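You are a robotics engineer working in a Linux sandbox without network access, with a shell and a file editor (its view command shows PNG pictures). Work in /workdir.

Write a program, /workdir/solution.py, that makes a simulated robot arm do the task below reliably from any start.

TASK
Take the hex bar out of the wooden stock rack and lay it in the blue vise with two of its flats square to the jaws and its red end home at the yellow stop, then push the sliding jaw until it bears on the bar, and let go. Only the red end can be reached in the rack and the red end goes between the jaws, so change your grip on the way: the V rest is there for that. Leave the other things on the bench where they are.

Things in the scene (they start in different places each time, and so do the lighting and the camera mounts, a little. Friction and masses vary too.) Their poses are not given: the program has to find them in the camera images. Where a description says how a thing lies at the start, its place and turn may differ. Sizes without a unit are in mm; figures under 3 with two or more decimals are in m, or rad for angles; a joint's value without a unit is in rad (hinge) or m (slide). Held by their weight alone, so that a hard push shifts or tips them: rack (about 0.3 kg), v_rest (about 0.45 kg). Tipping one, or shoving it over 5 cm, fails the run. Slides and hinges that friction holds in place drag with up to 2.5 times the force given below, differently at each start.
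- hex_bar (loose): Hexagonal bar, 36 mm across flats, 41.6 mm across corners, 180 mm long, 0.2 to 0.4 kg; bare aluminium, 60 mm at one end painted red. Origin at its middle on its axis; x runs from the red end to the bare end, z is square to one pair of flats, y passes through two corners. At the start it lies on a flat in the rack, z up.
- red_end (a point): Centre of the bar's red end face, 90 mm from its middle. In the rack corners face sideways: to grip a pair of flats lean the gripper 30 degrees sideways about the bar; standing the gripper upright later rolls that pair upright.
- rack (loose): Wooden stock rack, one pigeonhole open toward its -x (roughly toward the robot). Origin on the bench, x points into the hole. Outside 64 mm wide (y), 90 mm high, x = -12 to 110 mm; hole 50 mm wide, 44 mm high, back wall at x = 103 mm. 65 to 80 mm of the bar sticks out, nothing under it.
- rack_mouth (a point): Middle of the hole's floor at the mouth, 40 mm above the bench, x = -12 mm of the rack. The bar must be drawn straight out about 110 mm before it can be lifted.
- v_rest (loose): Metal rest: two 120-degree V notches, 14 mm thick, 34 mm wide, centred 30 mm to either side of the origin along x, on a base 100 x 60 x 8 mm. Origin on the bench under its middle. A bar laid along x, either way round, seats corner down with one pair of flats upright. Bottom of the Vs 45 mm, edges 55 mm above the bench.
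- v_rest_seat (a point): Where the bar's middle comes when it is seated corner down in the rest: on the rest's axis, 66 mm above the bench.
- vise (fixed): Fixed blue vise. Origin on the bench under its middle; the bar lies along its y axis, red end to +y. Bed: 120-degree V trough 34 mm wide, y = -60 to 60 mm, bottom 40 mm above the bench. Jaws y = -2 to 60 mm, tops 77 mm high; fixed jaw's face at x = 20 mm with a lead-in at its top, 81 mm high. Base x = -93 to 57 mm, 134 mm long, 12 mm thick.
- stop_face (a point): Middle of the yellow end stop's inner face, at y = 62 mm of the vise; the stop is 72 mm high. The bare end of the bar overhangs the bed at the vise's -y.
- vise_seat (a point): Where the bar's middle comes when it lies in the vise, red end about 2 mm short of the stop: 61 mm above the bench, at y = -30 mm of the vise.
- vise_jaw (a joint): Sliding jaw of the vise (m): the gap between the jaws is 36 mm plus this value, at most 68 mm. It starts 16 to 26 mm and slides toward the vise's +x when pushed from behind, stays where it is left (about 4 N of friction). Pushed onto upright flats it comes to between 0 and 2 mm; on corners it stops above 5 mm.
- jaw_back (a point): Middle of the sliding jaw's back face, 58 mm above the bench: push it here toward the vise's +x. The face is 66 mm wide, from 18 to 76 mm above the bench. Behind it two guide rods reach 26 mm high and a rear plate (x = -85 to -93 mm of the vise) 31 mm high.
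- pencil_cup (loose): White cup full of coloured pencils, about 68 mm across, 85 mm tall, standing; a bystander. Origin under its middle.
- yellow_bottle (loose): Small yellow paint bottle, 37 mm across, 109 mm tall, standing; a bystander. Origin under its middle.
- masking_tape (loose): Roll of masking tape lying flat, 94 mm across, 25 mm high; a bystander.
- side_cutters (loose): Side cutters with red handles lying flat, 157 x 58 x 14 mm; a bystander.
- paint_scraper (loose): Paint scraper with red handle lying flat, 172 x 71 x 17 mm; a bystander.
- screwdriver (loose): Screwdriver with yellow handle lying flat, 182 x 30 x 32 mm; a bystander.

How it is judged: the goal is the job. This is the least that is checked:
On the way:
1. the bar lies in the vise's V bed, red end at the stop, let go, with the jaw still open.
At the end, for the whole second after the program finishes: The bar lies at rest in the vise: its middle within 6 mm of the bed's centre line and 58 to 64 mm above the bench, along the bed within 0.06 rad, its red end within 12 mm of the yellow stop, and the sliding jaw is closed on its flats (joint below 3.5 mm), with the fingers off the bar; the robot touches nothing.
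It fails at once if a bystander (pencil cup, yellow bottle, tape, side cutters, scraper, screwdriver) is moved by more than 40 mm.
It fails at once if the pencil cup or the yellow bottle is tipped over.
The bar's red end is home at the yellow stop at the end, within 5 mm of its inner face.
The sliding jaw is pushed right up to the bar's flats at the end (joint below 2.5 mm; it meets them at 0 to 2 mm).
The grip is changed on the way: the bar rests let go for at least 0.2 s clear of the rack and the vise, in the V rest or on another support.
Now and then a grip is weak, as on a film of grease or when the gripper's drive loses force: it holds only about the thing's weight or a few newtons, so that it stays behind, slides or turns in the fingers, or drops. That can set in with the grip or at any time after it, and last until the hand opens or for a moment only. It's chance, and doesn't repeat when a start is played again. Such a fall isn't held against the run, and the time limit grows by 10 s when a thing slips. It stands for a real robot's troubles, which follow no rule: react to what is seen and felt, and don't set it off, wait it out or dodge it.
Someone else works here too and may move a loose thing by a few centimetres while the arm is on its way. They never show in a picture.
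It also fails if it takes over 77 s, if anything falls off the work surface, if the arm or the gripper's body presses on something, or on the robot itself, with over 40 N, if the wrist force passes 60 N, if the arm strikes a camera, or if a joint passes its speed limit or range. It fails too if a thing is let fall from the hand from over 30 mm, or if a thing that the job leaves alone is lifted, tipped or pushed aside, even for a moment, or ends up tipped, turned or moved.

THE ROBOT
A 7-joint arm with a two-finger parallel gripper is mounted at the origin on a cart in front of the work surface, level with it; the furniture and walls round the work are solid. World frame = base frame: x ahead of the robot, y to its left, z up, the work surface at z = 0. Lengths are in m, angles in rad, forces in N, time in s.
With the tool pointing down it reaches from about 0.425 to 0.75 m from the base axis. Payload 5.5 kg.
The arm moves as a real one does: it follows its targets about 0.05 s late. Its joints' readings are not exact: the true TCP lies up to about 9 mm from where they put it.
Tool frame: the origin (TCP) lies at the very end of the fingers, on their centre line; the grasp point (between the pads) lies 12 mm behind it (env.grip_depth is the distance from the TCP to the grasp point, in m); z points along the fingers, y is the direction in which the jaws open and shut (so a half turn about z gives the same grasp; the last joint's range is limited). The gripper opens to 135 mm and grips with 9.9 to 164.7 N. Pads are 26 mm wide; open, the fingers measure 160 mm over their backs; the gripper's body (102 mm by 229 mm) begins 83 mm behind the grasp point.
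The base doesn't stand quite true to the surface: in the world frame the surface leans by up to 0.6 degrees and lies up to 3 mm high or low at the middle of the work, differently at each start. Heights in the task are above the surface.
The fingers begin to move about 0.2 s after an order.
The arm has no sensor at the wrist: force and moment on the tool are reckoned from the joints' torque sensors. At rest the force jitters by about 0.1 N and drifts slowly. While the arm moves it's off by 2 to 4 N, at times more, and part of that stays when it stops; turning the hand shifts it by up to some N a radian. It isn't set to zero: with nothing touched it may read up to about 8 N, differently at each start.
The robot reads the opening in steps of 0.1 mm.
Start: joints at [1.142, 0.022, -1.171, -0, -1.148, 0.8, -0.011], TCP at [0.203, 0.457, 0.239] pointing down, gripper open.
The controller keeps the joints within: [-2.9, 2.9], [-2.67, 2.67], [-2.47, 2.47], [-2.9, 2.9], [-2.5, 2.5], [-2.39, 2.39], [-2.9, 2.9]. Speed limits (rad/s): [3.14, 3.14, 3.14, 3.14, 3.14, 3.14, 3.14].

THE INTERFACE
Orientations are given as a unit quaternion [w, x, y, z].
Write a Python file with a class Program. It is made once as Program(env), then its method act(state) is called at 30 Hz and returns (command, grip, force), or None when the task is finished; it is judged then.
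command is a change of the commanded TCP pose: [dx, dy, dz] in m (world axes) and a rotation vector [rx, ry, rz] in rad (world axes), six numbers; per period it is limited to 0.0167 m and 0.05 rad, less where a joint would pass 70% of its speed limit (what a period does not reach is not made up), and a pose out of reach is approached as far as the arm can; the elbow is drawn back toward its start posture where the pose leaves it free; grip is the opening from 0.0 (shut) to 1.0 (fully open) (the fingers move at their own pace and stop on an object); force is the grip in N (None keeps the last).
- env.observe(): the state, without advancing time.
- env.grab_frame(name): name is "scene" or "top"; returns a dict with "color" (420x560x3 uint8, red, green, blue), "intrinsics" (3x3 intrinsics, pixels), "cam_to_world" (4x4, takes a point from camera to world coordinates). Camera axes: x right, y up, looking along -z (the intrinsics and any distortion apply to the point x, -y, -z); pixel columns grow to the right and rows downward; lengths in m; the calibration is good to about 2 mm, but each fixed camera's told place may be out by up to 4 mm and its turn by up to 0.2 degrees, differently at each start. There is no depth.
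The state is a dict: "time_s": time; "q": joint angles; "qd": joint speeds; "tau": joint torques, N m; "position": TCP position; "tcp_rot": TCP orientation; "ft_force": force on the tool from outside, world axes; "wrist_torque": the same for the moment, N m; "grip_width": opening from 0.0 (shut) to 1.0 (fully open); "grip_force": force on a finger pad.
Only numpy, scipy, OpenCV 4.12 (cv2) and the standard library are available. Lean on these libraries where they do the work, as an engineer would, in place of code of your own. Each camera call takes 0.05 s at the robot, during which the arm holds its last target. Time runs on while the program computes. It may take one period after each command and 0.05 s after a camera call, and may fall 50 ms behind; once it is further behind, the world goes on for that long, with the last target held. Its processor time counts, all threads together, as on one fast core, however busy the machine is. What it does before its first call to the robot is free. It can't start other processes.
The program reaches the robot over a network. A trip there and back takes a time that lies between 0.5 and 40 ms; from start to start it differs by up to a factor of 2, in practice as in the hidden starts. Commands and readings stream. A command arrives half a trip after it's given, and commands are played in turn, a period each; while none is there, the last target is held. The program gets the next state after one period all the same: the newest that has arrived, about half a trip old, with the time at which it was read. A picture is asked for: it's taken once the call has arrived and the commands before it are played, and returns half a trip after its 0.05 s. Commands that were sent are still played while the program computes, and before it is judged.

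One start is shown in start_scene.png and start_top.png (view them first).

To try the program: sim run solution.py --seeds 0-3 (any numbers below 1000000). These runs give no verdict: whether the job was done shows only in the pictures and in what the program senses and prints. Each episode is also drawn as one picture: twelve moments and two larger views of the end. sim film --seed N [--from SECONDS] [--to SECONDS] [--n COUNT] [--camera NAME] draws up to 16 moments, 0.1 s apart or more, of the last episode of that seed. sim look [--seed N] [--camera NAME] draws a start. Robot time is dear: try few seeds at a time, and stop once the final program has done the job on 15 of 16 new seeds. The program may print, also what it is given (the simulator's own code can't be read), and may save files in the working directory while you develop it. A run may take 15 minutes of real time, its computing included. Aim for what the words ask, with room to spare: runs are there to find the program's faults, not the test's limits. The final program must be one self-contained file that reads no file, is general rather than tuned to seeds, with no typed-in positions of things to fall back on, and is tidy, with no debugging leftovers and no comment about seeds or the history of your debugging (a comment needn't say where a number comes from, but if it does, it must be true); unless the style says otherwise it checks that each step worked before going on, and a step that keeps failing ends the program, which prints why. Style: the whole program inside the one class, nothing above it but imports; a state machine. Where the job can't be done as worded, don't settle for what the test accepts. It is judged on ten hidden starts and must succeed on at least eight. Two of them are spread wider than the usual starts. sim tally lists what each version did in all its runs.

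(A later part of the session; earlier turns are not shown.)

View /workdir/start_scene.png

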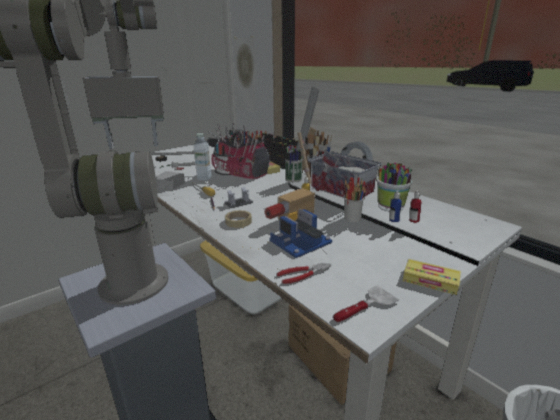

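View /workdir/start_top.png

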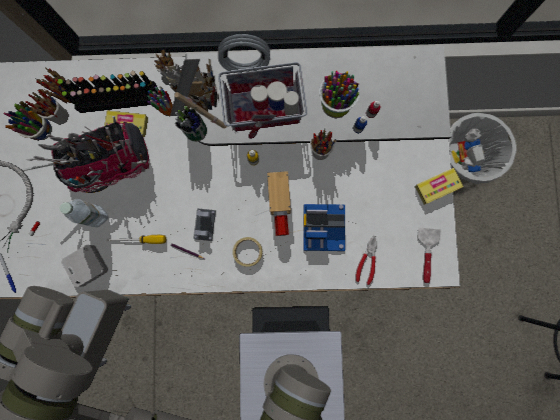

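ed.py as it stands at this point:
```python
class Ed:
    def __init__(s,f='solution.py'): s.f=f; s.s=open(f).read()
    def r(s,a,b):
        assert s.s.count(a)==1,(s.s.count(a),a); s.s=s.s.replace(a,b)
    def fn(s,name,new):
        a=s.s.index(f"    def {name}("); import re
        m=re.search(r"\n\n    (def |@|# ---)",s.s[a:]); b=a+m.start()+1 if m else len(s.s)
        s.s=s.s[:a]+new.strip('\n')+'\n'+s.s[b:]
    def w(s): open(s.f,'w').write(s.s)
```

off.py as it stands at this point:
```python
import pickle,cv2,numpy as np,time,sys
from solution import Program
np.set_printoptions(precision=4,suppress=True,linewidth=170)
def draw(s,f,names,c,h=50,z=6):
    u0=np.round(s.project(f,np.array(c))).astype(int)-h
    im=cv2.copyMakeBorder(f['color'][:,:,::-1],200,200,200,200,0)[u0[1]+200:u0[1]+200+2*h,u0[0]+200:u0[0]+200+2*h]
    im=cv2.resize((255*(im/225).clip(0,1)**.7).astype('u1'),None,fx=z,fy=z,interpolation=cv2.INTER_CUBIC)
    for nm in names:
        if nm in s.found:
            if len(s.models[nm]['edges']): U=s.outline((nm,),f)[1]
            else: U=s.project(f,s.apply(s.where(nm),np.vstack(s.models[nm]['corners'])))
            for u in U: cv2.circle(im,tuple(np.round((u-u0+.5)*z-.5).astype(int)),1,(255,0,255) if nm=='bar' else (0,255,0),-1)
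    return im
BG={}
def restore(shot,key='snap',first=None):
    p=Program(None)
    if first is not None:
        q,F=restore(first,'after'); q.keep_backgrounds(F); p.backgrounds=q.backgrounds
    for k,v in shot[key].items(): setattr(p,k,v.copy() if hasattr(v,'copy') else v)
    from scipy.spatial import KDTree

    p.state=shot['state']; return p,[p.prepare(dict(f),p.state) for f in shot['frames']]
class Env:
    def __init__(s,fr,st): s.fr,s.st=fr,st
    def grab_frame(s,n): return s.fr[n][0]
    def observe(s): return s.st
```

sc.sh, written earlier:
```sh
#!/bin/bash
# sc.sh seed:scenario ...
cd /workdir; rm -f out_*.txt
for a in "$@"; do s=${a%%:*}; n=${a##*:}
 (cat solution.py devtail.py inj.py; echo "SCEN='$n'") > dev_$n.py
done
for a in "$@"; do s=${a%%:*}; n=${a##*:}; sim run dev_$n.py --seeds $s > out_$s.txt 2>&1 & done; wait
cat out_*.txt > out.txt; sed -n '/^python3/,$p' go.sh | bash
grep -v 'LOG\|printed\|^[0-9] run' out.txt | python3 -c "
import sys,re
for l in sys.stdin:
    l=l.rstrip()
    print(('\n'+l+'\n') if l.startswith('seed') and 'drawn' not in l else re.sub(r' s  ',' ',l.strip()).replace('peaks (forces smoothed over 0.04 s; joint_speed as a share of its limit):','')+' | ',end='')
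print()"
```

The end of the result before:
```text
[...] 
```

```bash
cd /workdir && python3 tr.py 5 18.5 22; cat tr.py; sim tally | tail -5
```

View /workdir/p.png

```text
from off import *; from plot import plot
log,shots,msgs=pickle.load(open(f'data/run{sys.argv[1]}.pkl','rb'))
a,b=(float(x) for x in sys.argv[2:4]) if len(sys.argv)>2 else (0,99)
log=[l for l in log if a<=l[0]['time_s']<=b]
g=lambda k:np.array([l[0][k] for l in log]); t=g('time_s'); ref=np.array([l[1] for l in log]); p=g('position')
E=[]
for i in range(len(t)):
    tr=ref[max(0,i-7):i+1,:3]; R=np.vstack([np.linspace(u,v,8) for u,v in zip(tr,np.vstack([tr[1:],tr[-1:]]))])-p[i]; E.append(R[np.linalg.norm(R,axis=1).argmin()])
plot([('err mm',t,np.clip(np.array(E)*1e3,-6,6)),('f',t,g('ft_force')),('v',t,np.clip(np.gradient(p,t,axis=0),-.12,.12)),('z',t,p[:,2]),('width mm, force',t,np.c_[g('grip_width')*135,g('grip_force')])],'p.png')
version 14, dev_move.py: 1 runs, on seeds 102; peak wrist force 30 N, highest fall 0 mm, largest shift of a thing to be left alone 1 mm
version 15, dev_dropV.py: 1 runs, on seeds 101; peak wrist force 28 N, highest fall 38 mm, largest shift of a thing to be left alone 1 mm
version 16, dev_weakE.py: 1 runs, on seeds 100; peak wrist force 32 N, highest fall 0 mm, largest shift of a thing to be left alone 1 mm
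version 17, dev_none.py: 1 runs, on seeds 5; peak wrist force 31 N, highest fall 0 mm, largest shift of a thing to be left alone 15 mm
The program as it stands hasn't run.
```

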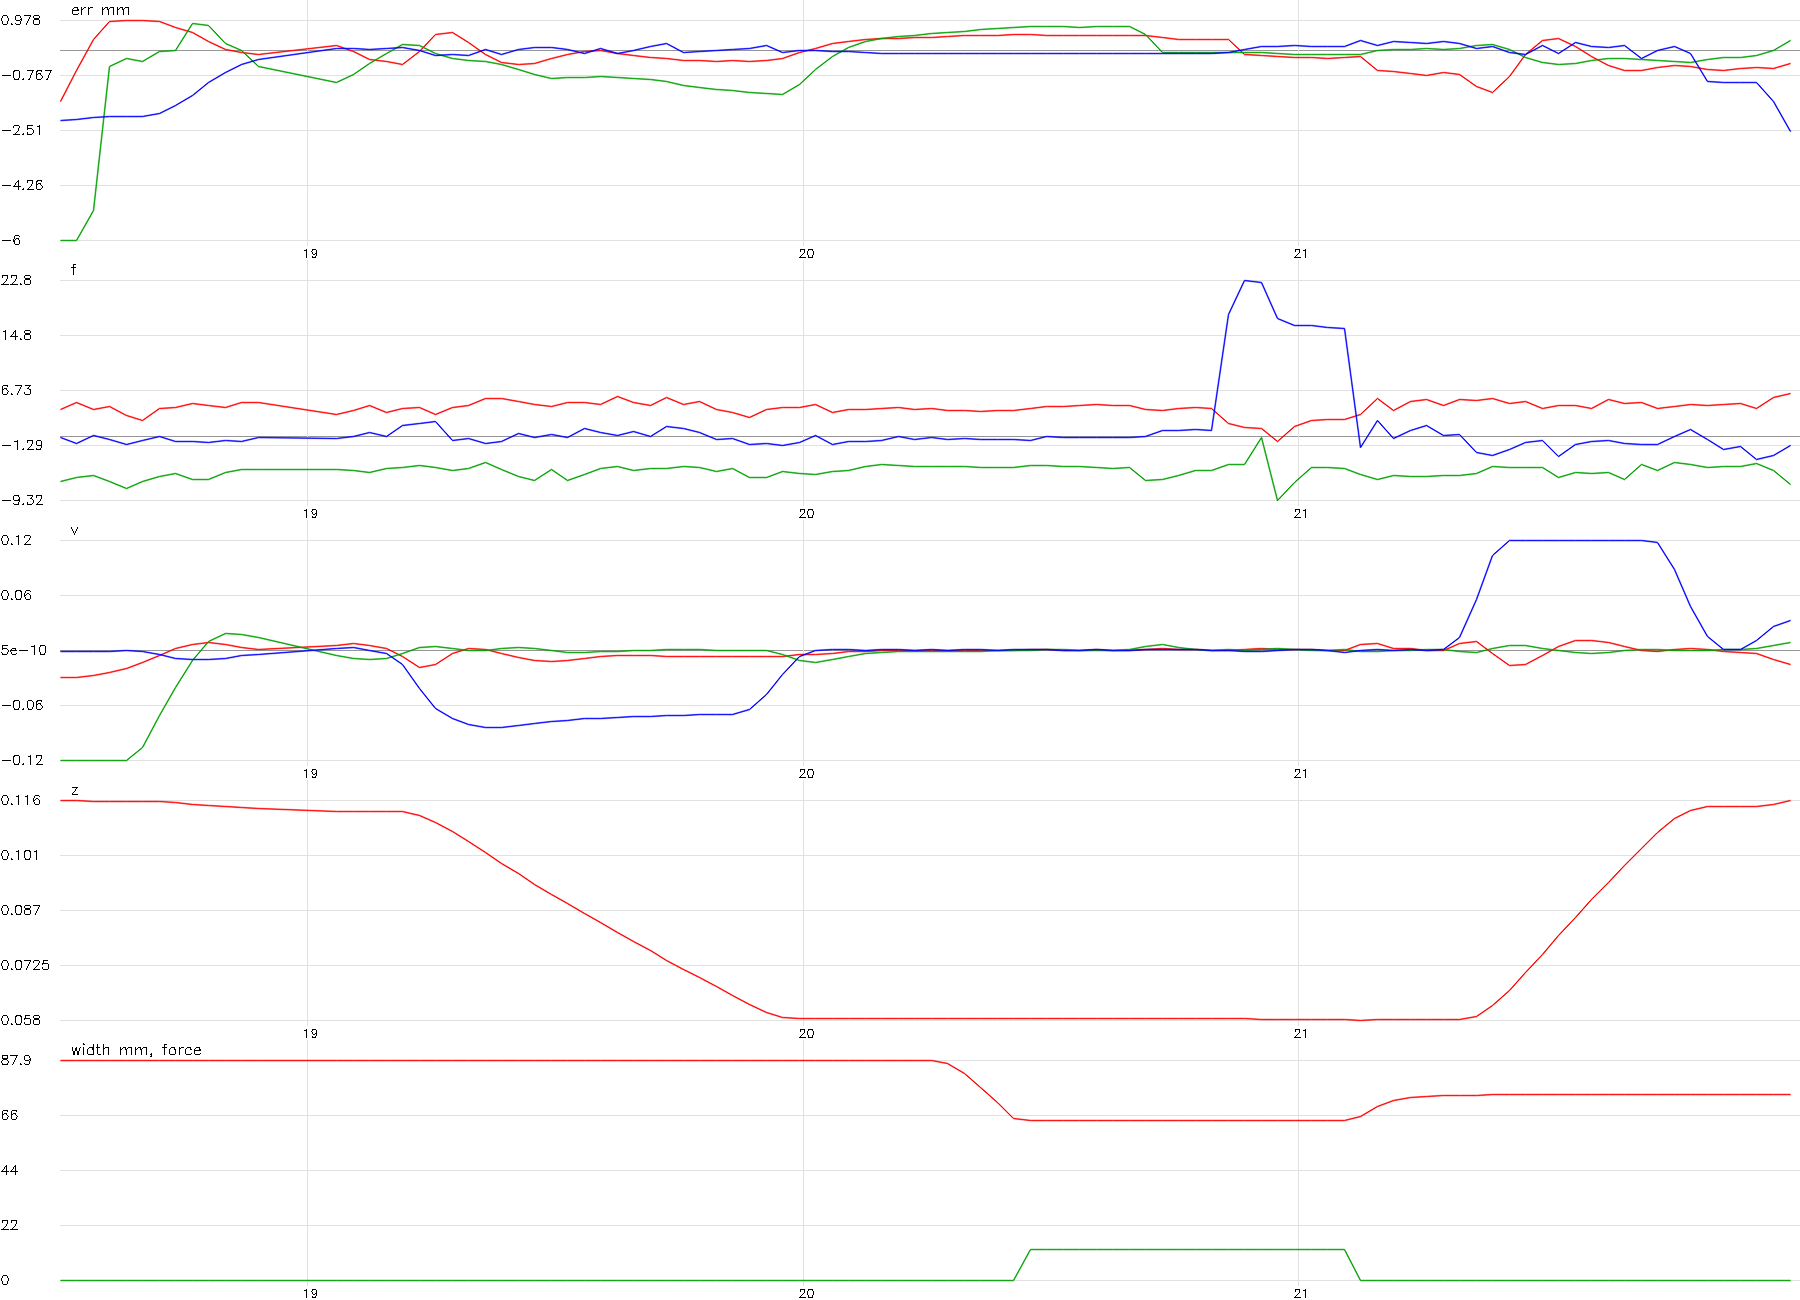

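```bash
cd /workdir && cat > e21.py <<'E'
from ed import Ed
e=Ed()
e.r('''    # Where a loose fixture can be held to slide it: places along its x, height and width.
    HANDLES = dict(rack=((0.049, 0.02, 0.08), 0.06, 0.064), rest=((-0.03, 0.03), 0.035, 0.034))
''','''    # Where the fingers can straddle a loose fixture to slide it: places along its x, height and width.
    HANDLES = dict(rack=((0.052, 0.03, 0.075), 0.035, 0.064), rest=((-0.03, 0.03), 0.025, 0.034))
''')
e.fn('make_room','''
    def make_room(self):
        """Slides the rack or the rest just far enough for the bar's bare end to pass on its way into the vise.

        The fingers straddle it with a little play, so that it is pushed but neither gripped nor lifted.
        """
        name = self.in_the_way()
        shift = self.plan_shift(name)
        length, play = np.linalg.norm(shift), 0.002
        self.say(f"the {name} is in the bar's way: sliding it {length * 1000:.0f} mm")
        places, height, width = self.HANDLES[name]
        self.opening, self.force = width + 0.024, self.LOOSE_GRIP

        def cost(stance):
            hand = self.where(name) @ stance
            return (self.pose_cost([hand], self.opening) + 0.3 * abs(self.to_vector(hand)[3] - self.ref[3])
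                    + 10 * abs(stance[0, 3] - places[0]))

        stance = min((self.pose((x, 0, height), (0, 0, yaw)) @ self.pose(r=(0, np.pi, 0))
                      for x in places for yaw in (0, np.pi)), key=cost)
        above = self.pose((0, 0, -0.075))
        yield from self.travel(self.where(name) @ stance @ above)
        frames = self.pictures()
        self.fit([self.HAND], frames, reach=2)
        if self.has_moved(name, frames) and self.doubt(name):
            return "survey"
        yield from self.move([self.where(name) @ stance], 0.08)
        self.opening = width + 2 * play
        yield from self.wait(0.4)
        yield from self.move([self.shifted((*(shift * (1 + play / length)), 0))], 0.025)
        self.x[self.SLOTS[name]][:2] += shift
        self.moved[name] += length
        yield from self.open_hand(width + 0.024)
        yield from self.move([self.where("hand") @ above], 0.15)
        frames = self.pictures()
        self.follow(name, frames)
        self.sightings[name] = (frames, self.x.copy())
        return "take"
''')
e.fn('plan_shift','''
    def plan_shift(self, name):
        """The shortest sideways shift that makes room for the bar and keeps the thing clear of others."""
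        (x0, y0, _), (x1, y1, _) = self.models[name]["bounds"]
        footprint = self.apply(self.where(name), np.mgrid[x0:x1:12j, y0:y1:7j, 0.006:0.007].reshape(3, -1).T)

        def room(shift):
            points = footprint + (*shift, 0)
            return min(self.distance(points, self.found - {name}).min(), self.clutter_distance(points[:, :2]).min())

        for length, side in itertools.product(np.arange(0.006, self.MAX_SHIFT - self.moved[name], 0.002), (1, -1)):
            shift = side * length * self.where(name)[:2, 1]
            if self.room_behind_vise({name}, shift) > 0.009 and room(shift) >= min(room((0, 0)), 0.008):
                return shift
        return None
''')
e.w()
E
python3 e21.py; awk 'length>120{print FILENAME": "FNR": "$0}' solution.py; bash sc.sh 5:none 103:dropD 104:blip1 105:dropR
```

```text
solution.py: 722:             missing = max(missing, 3 * (0.003 - min(self.distance(tips).min(), height.min() - 0.003)), 0.003 - low.min())
solution.py: 1038:                   ("light", 0.6, grid((-30, 30), (-11, 11), 50, 2, 3)), ("dark", -0.7, border((-56, 56), (-36, 36), 4))],

seed 103: ran (49.02 s, 2.51 s of it while the program computed)
 {'wrist_N': 28.6, 'joint_speed': 0.67} | 0.0 survey | 0.1 the bar is found at the rack | 0.1 take | SCENARIO dropD | 5.9 draw | INJECT 7.8 | 8.7 the bar has turned 51 degrees and slid 38 mm in the hand | 8.7 set_down | 9.0 set_down: the bar has slipped out of the fingers | 9.0 back_off | 9.6 survey | 11.3 the bar is found at the bench | 11.3 take | 18.4 carry | 21.2 lay_in_rest | 21.8 lay_in_rest: the bar has slipped out of the fingers | 21.8 back_off | 22.8 survey | 24.6 the bar is found at the rest | 24.6 take | 30.6 carry | 33.3 lay_in_vise | 35.9 home | 37.9   (let go at [  0.4 -29.4  62.4]) | 39.0 push_jaw | 44.7 the jaw bears at 2.7 mm | 46.2 inspect | 47.7 the red end is seen 0.0 mm from the stop | 47.7 done: the bar is clamped in the vise | seed 103 drawn, picture: /workdir/pics/film_34_103.png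 | 
seed 104: ran (37.81 s, 1.78 s of it while the program computed)
 {'wrist_N': 29.0, 'joint_speed': 0.45} | 0.0 survey | 0.1 the bar is found at the rack | 0.1 take | SCENARIO blip1 | 5.5 draw | 8.8 carry | INJECT 9.5083 | 11.3 lay_in_rest | 14.2   (let go at [-7.6 -0.4 66.1]) | 15.1 take | 19.8 carry | 22.1 lay_in_vise | 24.6 home | 26.3   (let go at [ -0.3 -30.   61.9]) | 27.4 push_jaw | 33.2 the jaw bears at 2.5 mm | 34.8 inspect | 36.5 the red end is seen 1.0 mm from the stop | 36.5 done: the bar is clamped in the vise | seed 104 drawn, picture: /workdir/pics/film_35_104.png | 
seed 105: ran (50.95 s, 2.3 s of it while the program computed)
 {'wrist_N': 30.33, 'joint_speed': 0.46} | 0.0 survey | 0.1 the bar is found at the rack | 0.1 take | SCENARIO dropR | 5.8 draw | 8.9 carry | 10.7 lay_in_rest | INJECT 10.7417 | 11.7 lay_in_rest: the bar has slipped out of the fingers | 11.7 back_off | 12.8 survey | 14.7 the bar is found at the bench | 14.7 take | 22.5 carry | 24.4 lay_in_rest | 27.3   (let go at [ 7.5 -0.1 68.3]) | 28.3 take | 32.9 carry | 35.1 lay_in_vise | 37.9 home | 39.7   (let go at [ -0.1 -29.   63.1]) | 40.8 push_jaw | 46.4 the jaw bears at 3.6 mm | 47.9 inspect | 49.6 the red end is seen 0.4 mm from the stop | 49.6 done: the bar is clamped in the vise | seed 105 drawn, picture: /workdir/pics/film_32_105.png | 
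seed 5: ran (46.58 s, 1.57 s of it while the program computed)
 {'wrist_N': 31.71, 'joint_speed': 0.39} | 0.0 survey | 0.1 the bar is found at the rack | 0.1 take | SCENARIO none | 6.7 draw | 9.9 carry | 12.9 lay_in_rest | 15.8   (let go at [ 5.8 -0.4 66.2]) | 16.7 take | 16.7 make_room | 16.7 the rack is in the bar's way: sliding it 14 mm | 23.1 take | 28.7 carry | 30.8 lay_in_vise | 33.5 home | 35.2   (let go at [ -0.2 -28.9  62.4]) | 36.3 push_jaw | 42.1 the jaw bears at 1.4 mm | 43.7 inspect | 45.2 the red end is seen 1.2 mm from the stop | 45.2 done: the bar is clamped in the vise | seed 5 drawn, picture: /workdir/pics/film_33_5.png |
```

```bash
cd /workdir && export OMP_NUM_THREADS=1; cat > t11.py <<'E'
from off import *
L=[];M=[]
for sd in sys.argv[1:]:
    log,shots,msgs=pickle.load(open(f'data/run{sd}.pkl','rb'))
    p,F=restore(shots[-1],'after',shots[0]); j=p.x[25]; b=p.relative('vise','bar')
    p.assume('jaw',0.002,[0.01]); p.fit([('jaw',)],F,reach=1)
    tb=[m for m in msgs if 'bear' in m[1]][-1]
    print(sd,tb,'vision',round(j*1e3,1),round(p.x[25]*1e3,1),(b[:3,3]*1e3).round(1),'roll',np.degrees(np.arctan2(b[2,1],b[2,2])).round(1))
    c=p.apply(p.where('vise'),np.array([-.01,.03,.07]))
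    L.append(draw(p,F[0],[],c,25,8));M.append(draw(p,F[1],[],c,25,8))
cv2.imwrite('z.png',np.vstack([np.hstack(L),np.hstack(M)]))
E
python3 t11.py 100 102 103 104 105; python3 tr.py 105 43 47
```

View /workdir/z.png

View /workdir/p.png

View /workdir/pics/film_32_105.png

```text
100 (44.7917, 'the jaw bears at 1.3 mm') vision 0.4 0.1 [  2.7 -28.3  62.1] roll 89.8
102 (41.4417, 'the jaw bears at 2.1 mm') vision -0.0 -0.7 [  2.4 -27.3  62. ] roll 90.0
103 (44.6667, 'the jaw bears at 2.7 mm') vision 1.0 0.4 [  2.3 -27.9  61.7] roll 90.0
104 (33.25, 'the jaw bears at 2.5 mm') vision 0.3 -0.5 [  2.6 -29.   61.9] roll 90.1
105 (46.3583, 'the jaw bears at 3.6 mm') vision 1.4 0.5 [  2.6 -28.4  62.4] roll -89.9
```

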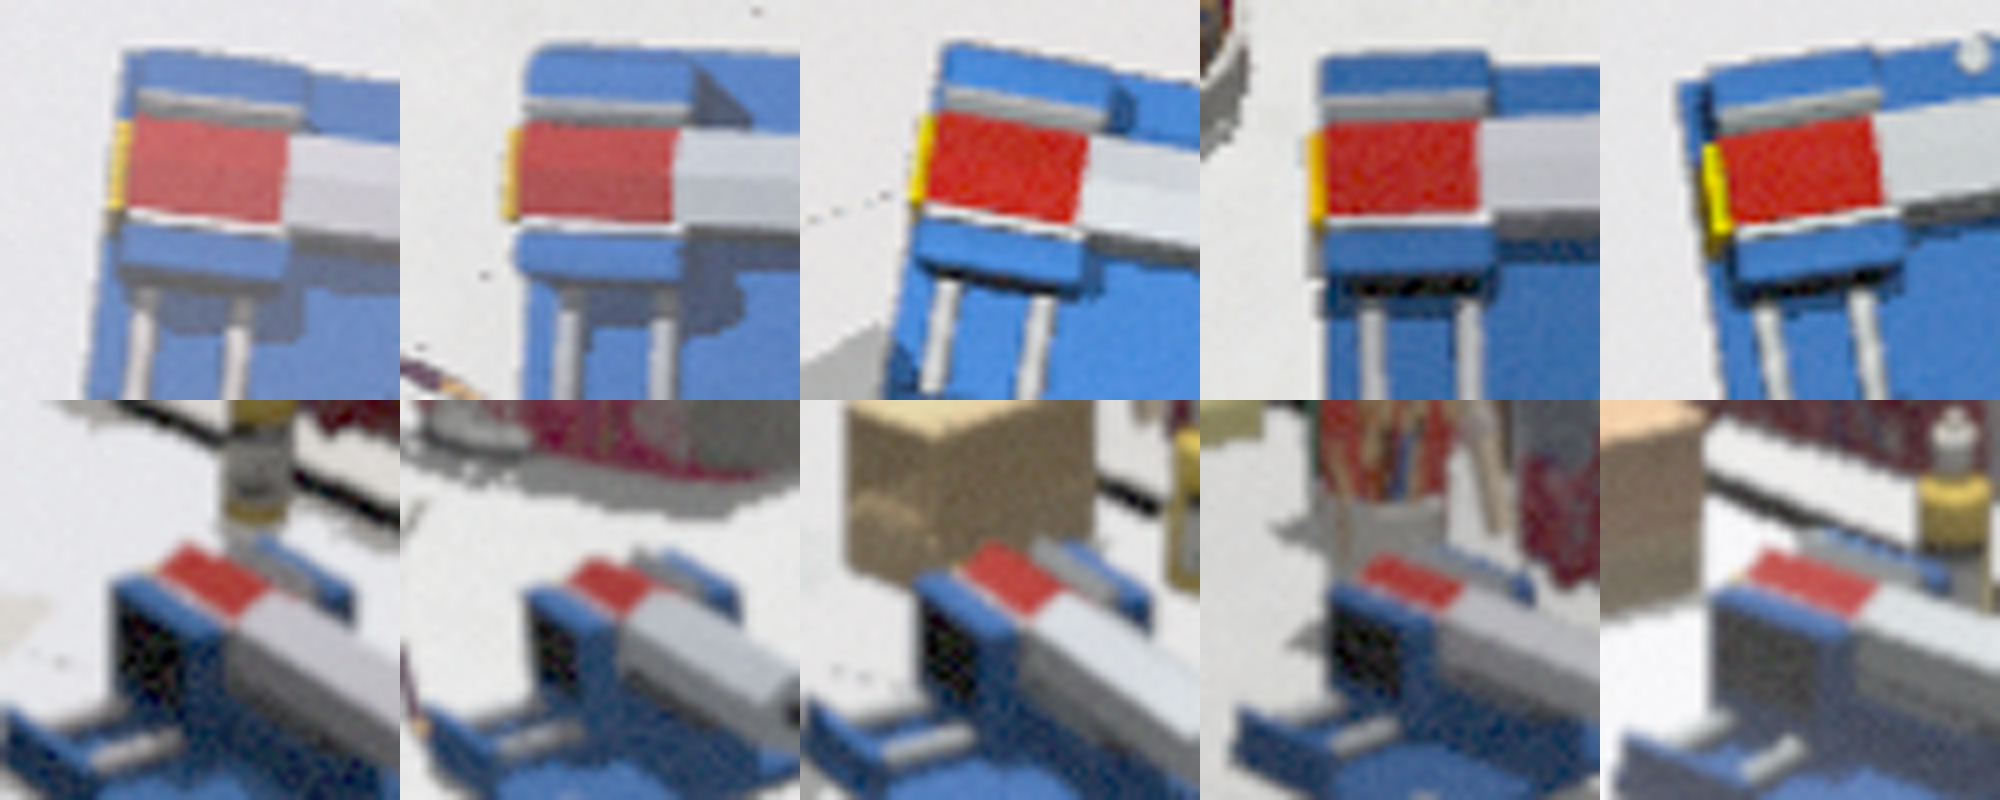

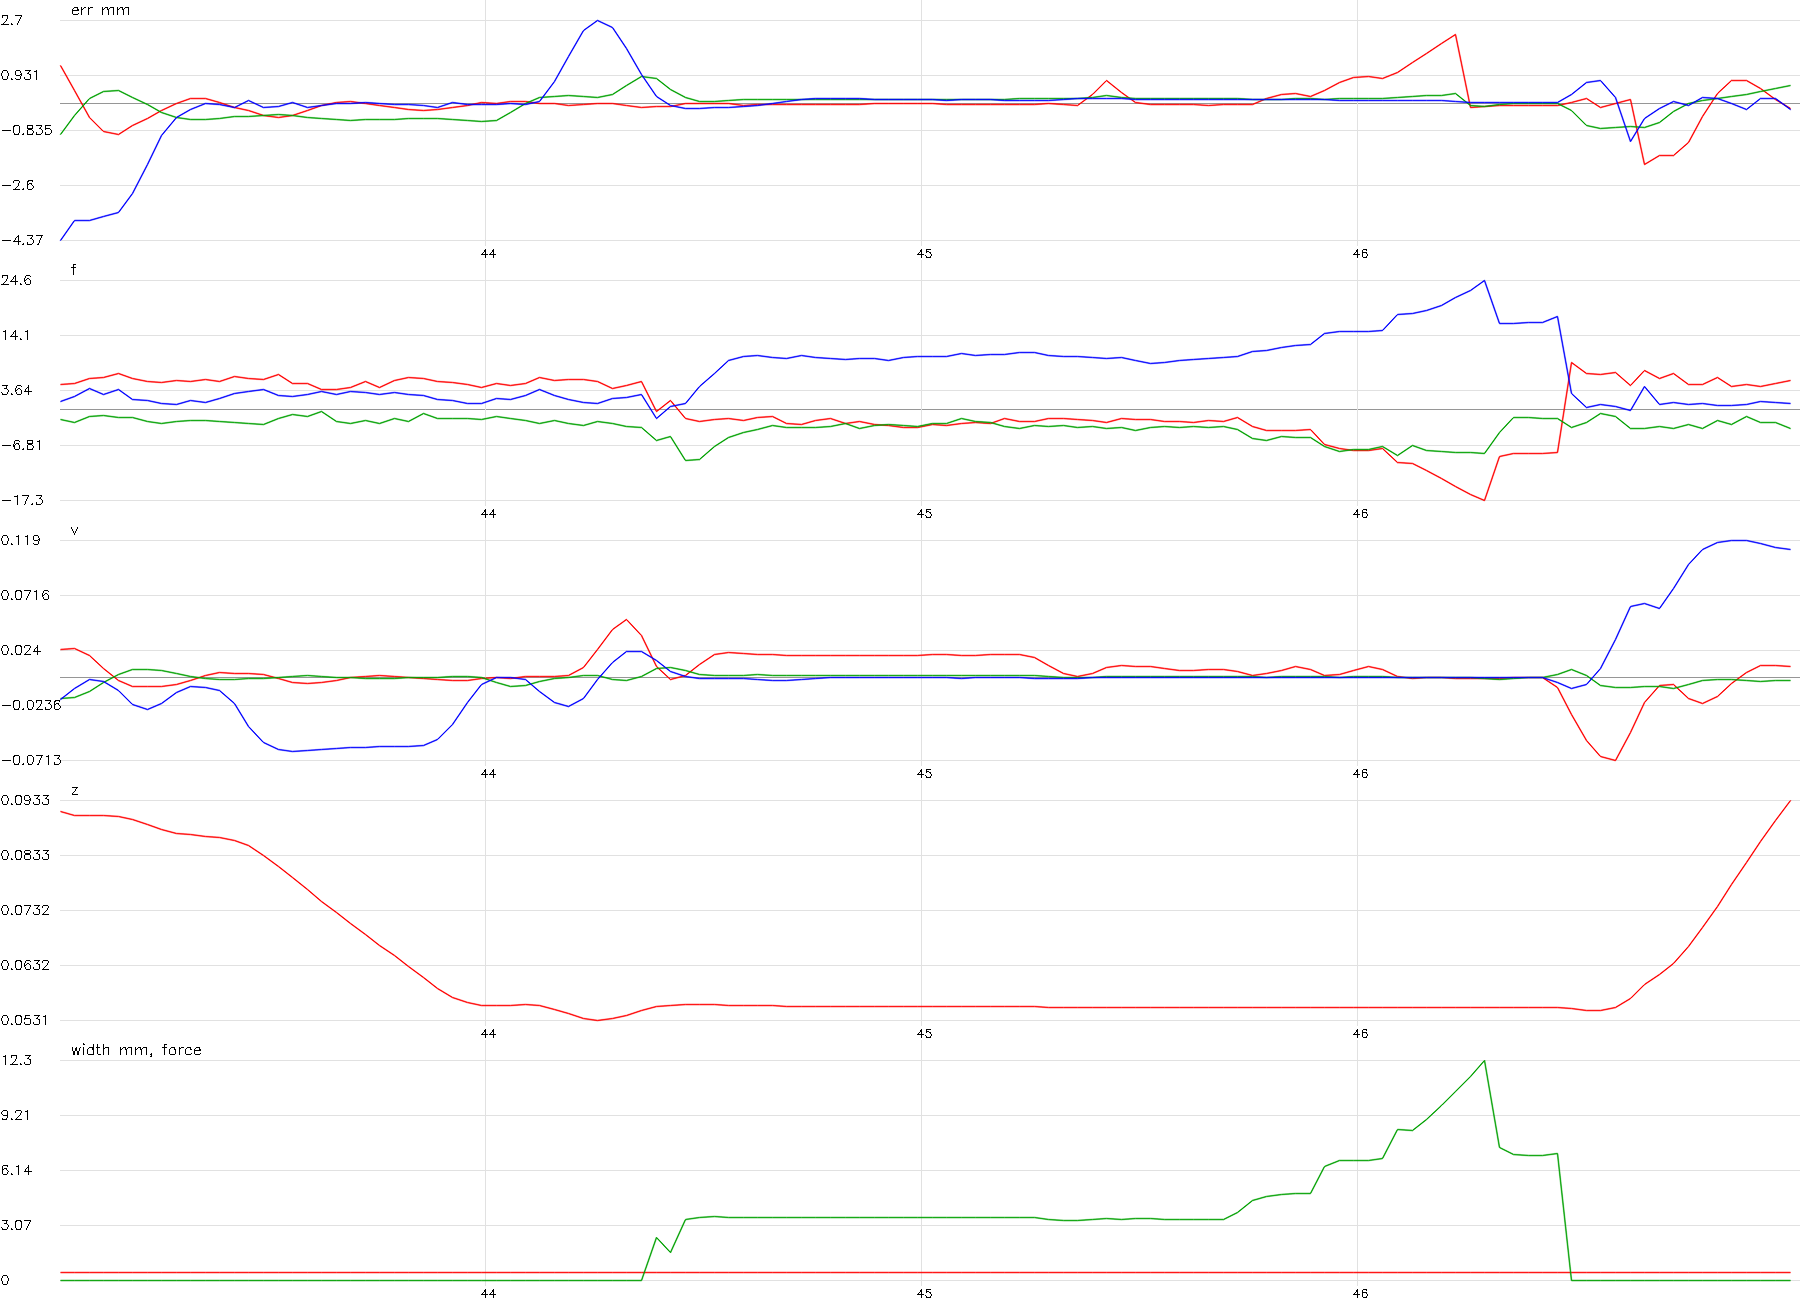

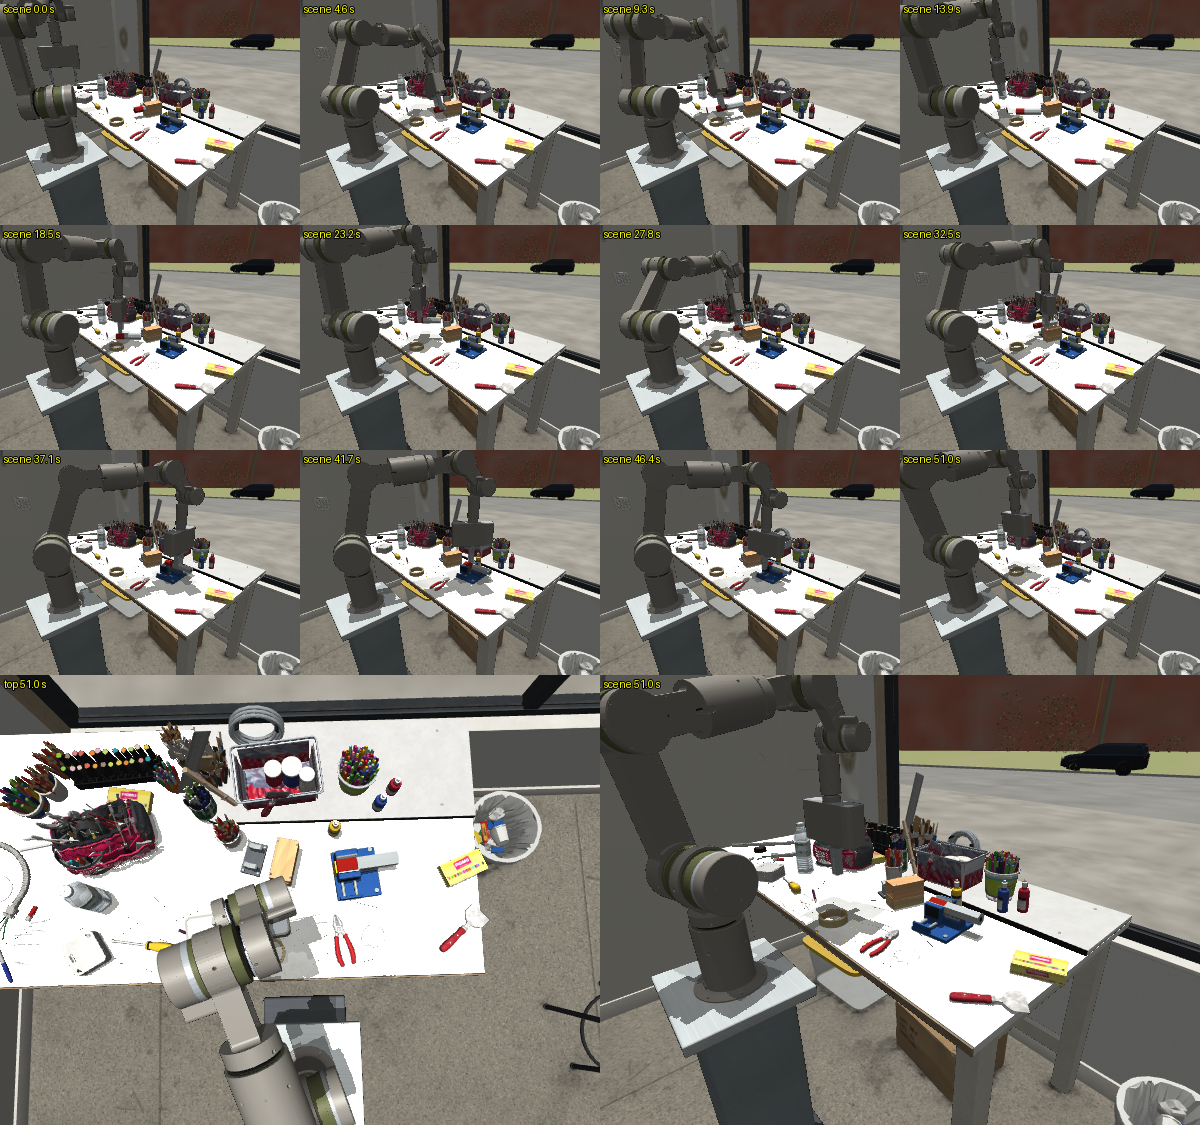

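```bash
cd /workdir && cat > e22.py <<'E'
from ed import Ed
e=Ed()
e.r("    LAST_LOOK = 72.0\n","    LAST_RETRY, LAST_LOOK = 66.0, 72.0\n")
e.r("    FINGER = 0.0125\n","    FINGER = 0.0145\n")
e.r("        if self.width() > self.FINGER or self.opening > 0:","        if self.opening > 0:")
e.r('''        self.say(f"the jaw {'bears' if bears else 'does not bear'} at {gap * 1000:.1f} mm")
        self.assume("jaw", max(gap, 0.0), [0.002])
''','''        self.assume("jaw", max(gap, 0.0), [0.003])
''')
e.r('''        if not bears or gap > 0.005:
            return "survey"
''','''        if not bears:
            return self.finish_again("the jaw is not felt to bear")
        if gap > 0.004:
            return self.finish_again(f"the jaw stops {gap * 1000:.0f} mm short of the flats")
''')
e.r('''        self.say(f"the red end is seen {max(self.short_of_stop(), 0.0) * 1000:.1f} mm from the stop")
        return "done" if self.bar_is_home() and not self.bar_has_moved(frames) else "survey"
''','''        short, gap = max(self.short_of_stop(), 0.0), max(self.x[self.SLOTS["jaw"]][0], 0.0)
        self.say(f"seen: the red end {short * 1000:.1f} mm from the stop, the jaw at {gap * 1000:.1f} mm")
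        if not self.bar_is_home() or self.bar_has_moved(frames):
            return self.finish_again("the bar is not home")
        return "done" if gap < 0.003 else self.finish_again("the jaw is not closed")
''')
e.r('''    def width(self):
''','''    def finish_again(self, reason):
        """Has a doubtful finish looked at and redone, as long as there is time for that."""
        if self.state["time_s"] > self.LAST_RETRY:
            raise self.GiveUp(f"{reason}, and no time is left")
        self.say(reason)
        return "survey"

    def width(self):
''')
e.r('''            missing = max(missing, 3 * (0.003 - min(self.distance(tips).min(), height.min() - 0.003)), 0.003 - low.min())
''','''            room = min(self.distance(tips).min(), height.min() - 0.003)
            missing = max(missing, 3 * (0.003 - room), 0.003 - low.min())
''')
e.r('''2, 3)), ("dark", -0.7, border((-56, 56), (-36, 36), 4))],''','''2, 3)),
                  ("dark", -0.7, border((-56, 56), (-36, 36), 4))],''')
e.w()
E
python3 e22.py; awk 'length>120{print FILENAME": "FNR": "$0}' solution.py; bash sc.sh 110:none 111:none 112:none 113:none
```

```text

seed 110: ran (43.19 s, 1.89 s of it while the program computed)
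 {'wrist_N': 28.53, 'joint_speed': 0.45} | 0.0 survey | 0.1 the bar is found at the rack | 0.1 take | SCENARIO none | 7.0 draw | 10.3 carry | 11.2 carry: the grip has gone weak | 11.2 back_off | 11.2 carry | 13.6 the bar has turned 4 degrees and slid 1 mm in the hand | 13.6 carry | 14.4 lay_in_rest | 17.2   (let go at [-4.4  0.3 66.8]) | 18.1 take | 23.4 carry | 26.7 lay_in_vise | 29.4 home | 31.7   (let go at [  0.3 -27.8  63. ]) | 32.8 push_jaw | 40.3 inspect | 41.8 seen: the red end 0.6 mm from the stop, the jaw at 0.0 mm | 41.8 done: the bar is clamped in the vise | seed 110 drawn, picture: /workdir/pics/film_36_110.png | 
seed 111: ran (39.38 s, 1.57 s of it while the program computed)
 {'wrist_N': 29.04, 'joint_speed': 0.38} | 0.0 survey | 0.1 the bar is found at the rack | 0.1 take | SCENARIO none | 7.1 draw | 10.1 carry | 13.0 lay_in_rest | 15.8   (let go at [ 6.4 -0.9 65.7]) | 16.8 take | 21.0 carry | 23.7 lay_in_vise | 26.2 home | 28.0   (let go at [ -0.7 -30.6  62. ]) | 29.1 push_jaw | 36.6 inspect | 38.0 seen: the red end 0.7 mm from the stop, the jaw at 1.2 mm | 38.0 done: the bar is clamped in the vise | seed 111 drawn, picture: /workdir/pics/film_37_111.png | 
seed 112: ran (35.97 s, 1.3 s of it while the program computed)
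 {'wrist_N': 30.11, 'joint_speed': 0.56} | 0.0 survey | 0.1 the bar is found at the rack | 0.1 take | SCENARIO none | 5.7 draw | 8.7 carry | 11.8 lay_in_rest | 14.3   (let go at [ 7.9 -0.  68.3]) | 15.3 take | 19.5 carry | 21.5 lay_in_vise | 24.2 home | 26.0   (let go at [  0.2 -26.5  61.6]) | 27.1 push_jaw | 33.2 inspect | 34.6 seen: the red end 0.1 mm from the stop, the jaw at 0.0 mm | 34.6 done: the bar is clamped in the vise | seed 112 drawn, picture: /workdir/pics/film_38_112.png | 
seed 113: ran (50.15 s, 2.27 s of it while the program computed)
 {'wrist_N': 29.37, 'joint_speed': 0.39} | 0.0 survey | 0.1 the bar is found at the rack | 0.1 take | SCENARIO none | 5.6 draw | 8.3 the bar has turned 19 degrees and slid 1 mm in the hand | 8.3 set_down | 13.0   (let go at [534.3 292.2  20.8]) | 14.0 survey | 15.8 the bar is found at the bench | 15.8 take | 22.4 carry | 24.6 lay_in_rest | 26.7   (let go at [-1.7  0.3 67.9]) | 27.7 take | 32.2 carry | 35.1 lay_in_vise | 37.9 home | 39.8   (let go at [  0.4 -27.4  61.9]) | 40.9 push_jaw | 47.2 inspect | 48.8 seen: the red end 1.0 mm from the stop, the jaw at 0.8 mm | 48.8 done: the bar is clamped in the vise | seed 113 drawn, picture: /workdir/pics/film_39_113.png |
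```

```bash
cd /workdir && python3 - <<'E'
from ed import Ed
e=Ed()
e.r("        if self.opening > 0:","        if self.width() > self.FLATS / 3 or self.opening > 0:")
e.w()
E
for s in 200 201 202 203; do sim run solution.py --seeds $s > f_$s.txt 2>&1 & done; wait
cat > fmt.py <<'E'
import sys,re
for f in sys.argv[1:]:
    for l in open(f):
        l=l.rstrip()
        if 'printed' in l or re.match(r'\d run',l): continue
        print(('\n'+l+'\n') if l.startswith('seed') and 'drawn' not in l else re.sub(r' s  ',' ',l.strip()).replace('peaks (forces smoothed over 0.04 s; joint_speed as a share of its limit):','')+' | ',end='')
print()
E
python3 fmt.py f_20[0-3].txt; sim tally | tail -4
```

```text

seed 200: ran (39.93 s, 1.51 s of it while the program computed)
 {'wrist_N': 26.38, 'joint_speed': 0.37} | 0.0 survey | 0.1 the bar is found at the rack | 0.1 take | 7.3 draw | 10.9 carry | 13.9 lay_in_rest | 17.6 take | 21.5 take: the grip has gone weak | 21.5 back_off | 21.5 carry | 24.5 lay_in_vise | 27.3 home | 29.8 push_jaw | 37.1 inspect | 38.6 seen: the red end 0.6 mm from the stop, the jaw at 0.9 mm | 38.6 done: the bar is clamped in the vise | seed 200 drawn, picture: /workdir/pics/film_42_200.png | 
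seed 201: ran (36.61 s, 1.63 s of it while the program computed)
 {'wrist_N': 29.94, 'joint_speed': 0.57} | 0.0 survey | 0.1 the bar is found at the rack | 0.1 take | 6.3 draw | 9.5 carry | 11.4 lay_in_rest | 15.3 take | 19.5 carry | 21.7 lay_in_vise | 24.2 home | 27.4 push_jaw | 33.8 inspect | 35.3 seen: the red end 0.1 mm from the stop, the jaw at 0.4 mm | 35.3 done: the bar is clamped in the vise | seed 201 drawn, picture: /workdir/pics/film_40_201.png | 
seed 202: ran (39.91 s, 1.57 s of it while the program computed)
 {'wrist_N': 27.04, 'joint_speed': 0.37} | 0.0 survey | 0.1 the bar is found at the rack | 0.1 take | 6.9 draw | 10.4 carry | 13.2 lay_in_rest | 17.1 take | 21.2 carry | 23.8 lay_in_vise | 26.2 home | 29.3 push_jaw | 36.9 inspect | 38.5 seen: the red end 0.7 mm from the stop, the jaw at 0.0 mm | 38.5 done: the bar is clamped in the vise | seed 202 drawn, picture: /workdir/pics/film_41_202.png | 
seed 203: ran (37.68 s, 1.48 s of it while the program computed)
 {'wrist_N': 22.95, 'joint_speed': 0.57} | 0.0 survey | 0.1 the bar is found at the rack | 0.1 take | 5.8 draw | 8.3 draw: the grip has gone weak | 8.3 back_off | 8.3 carry | 8.4 the bar has turned 6 degrees and slid 0 mm in the hand | 10.7 lay_in_rest | 14.4 take | 18.8 carry | 21.2 lay_in_vise | 23.6 home | 26.9 push_jaw | 34.3 inspect | 36.3 seen: the red end 0.0 mm from the stop, the jaw at 1.7 mm | 36.3 done: the bar is clamped in the vise | seed 203 drawn, picture: /workdir/pics/film_43_203.png | 
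version 20, dev_dropD.py: 1 runs, on seeds 103; peak wrist force 29 N, highest fall 5 mm, largest shift of a thing to be left alone 11 mm
version 21, dev_dropR.py: 1 runs, on seeds 105; peak wrist force 30 N, highest fall 94 mm, largest shift of a thing to be left alone 7 mm
version 22, dev_none.py: 4 runs, on seeds 110-113; peak wrist force 30 N, highest fall 0 mm, largest shift of a thing to be left alone 2 mm
version 23, solution.py as it stands: 4 runs, on seeds 200-203; peak wrist force 30 N, highest fall 0 mm, largest shift of a thing to be left alone 2 mm
```

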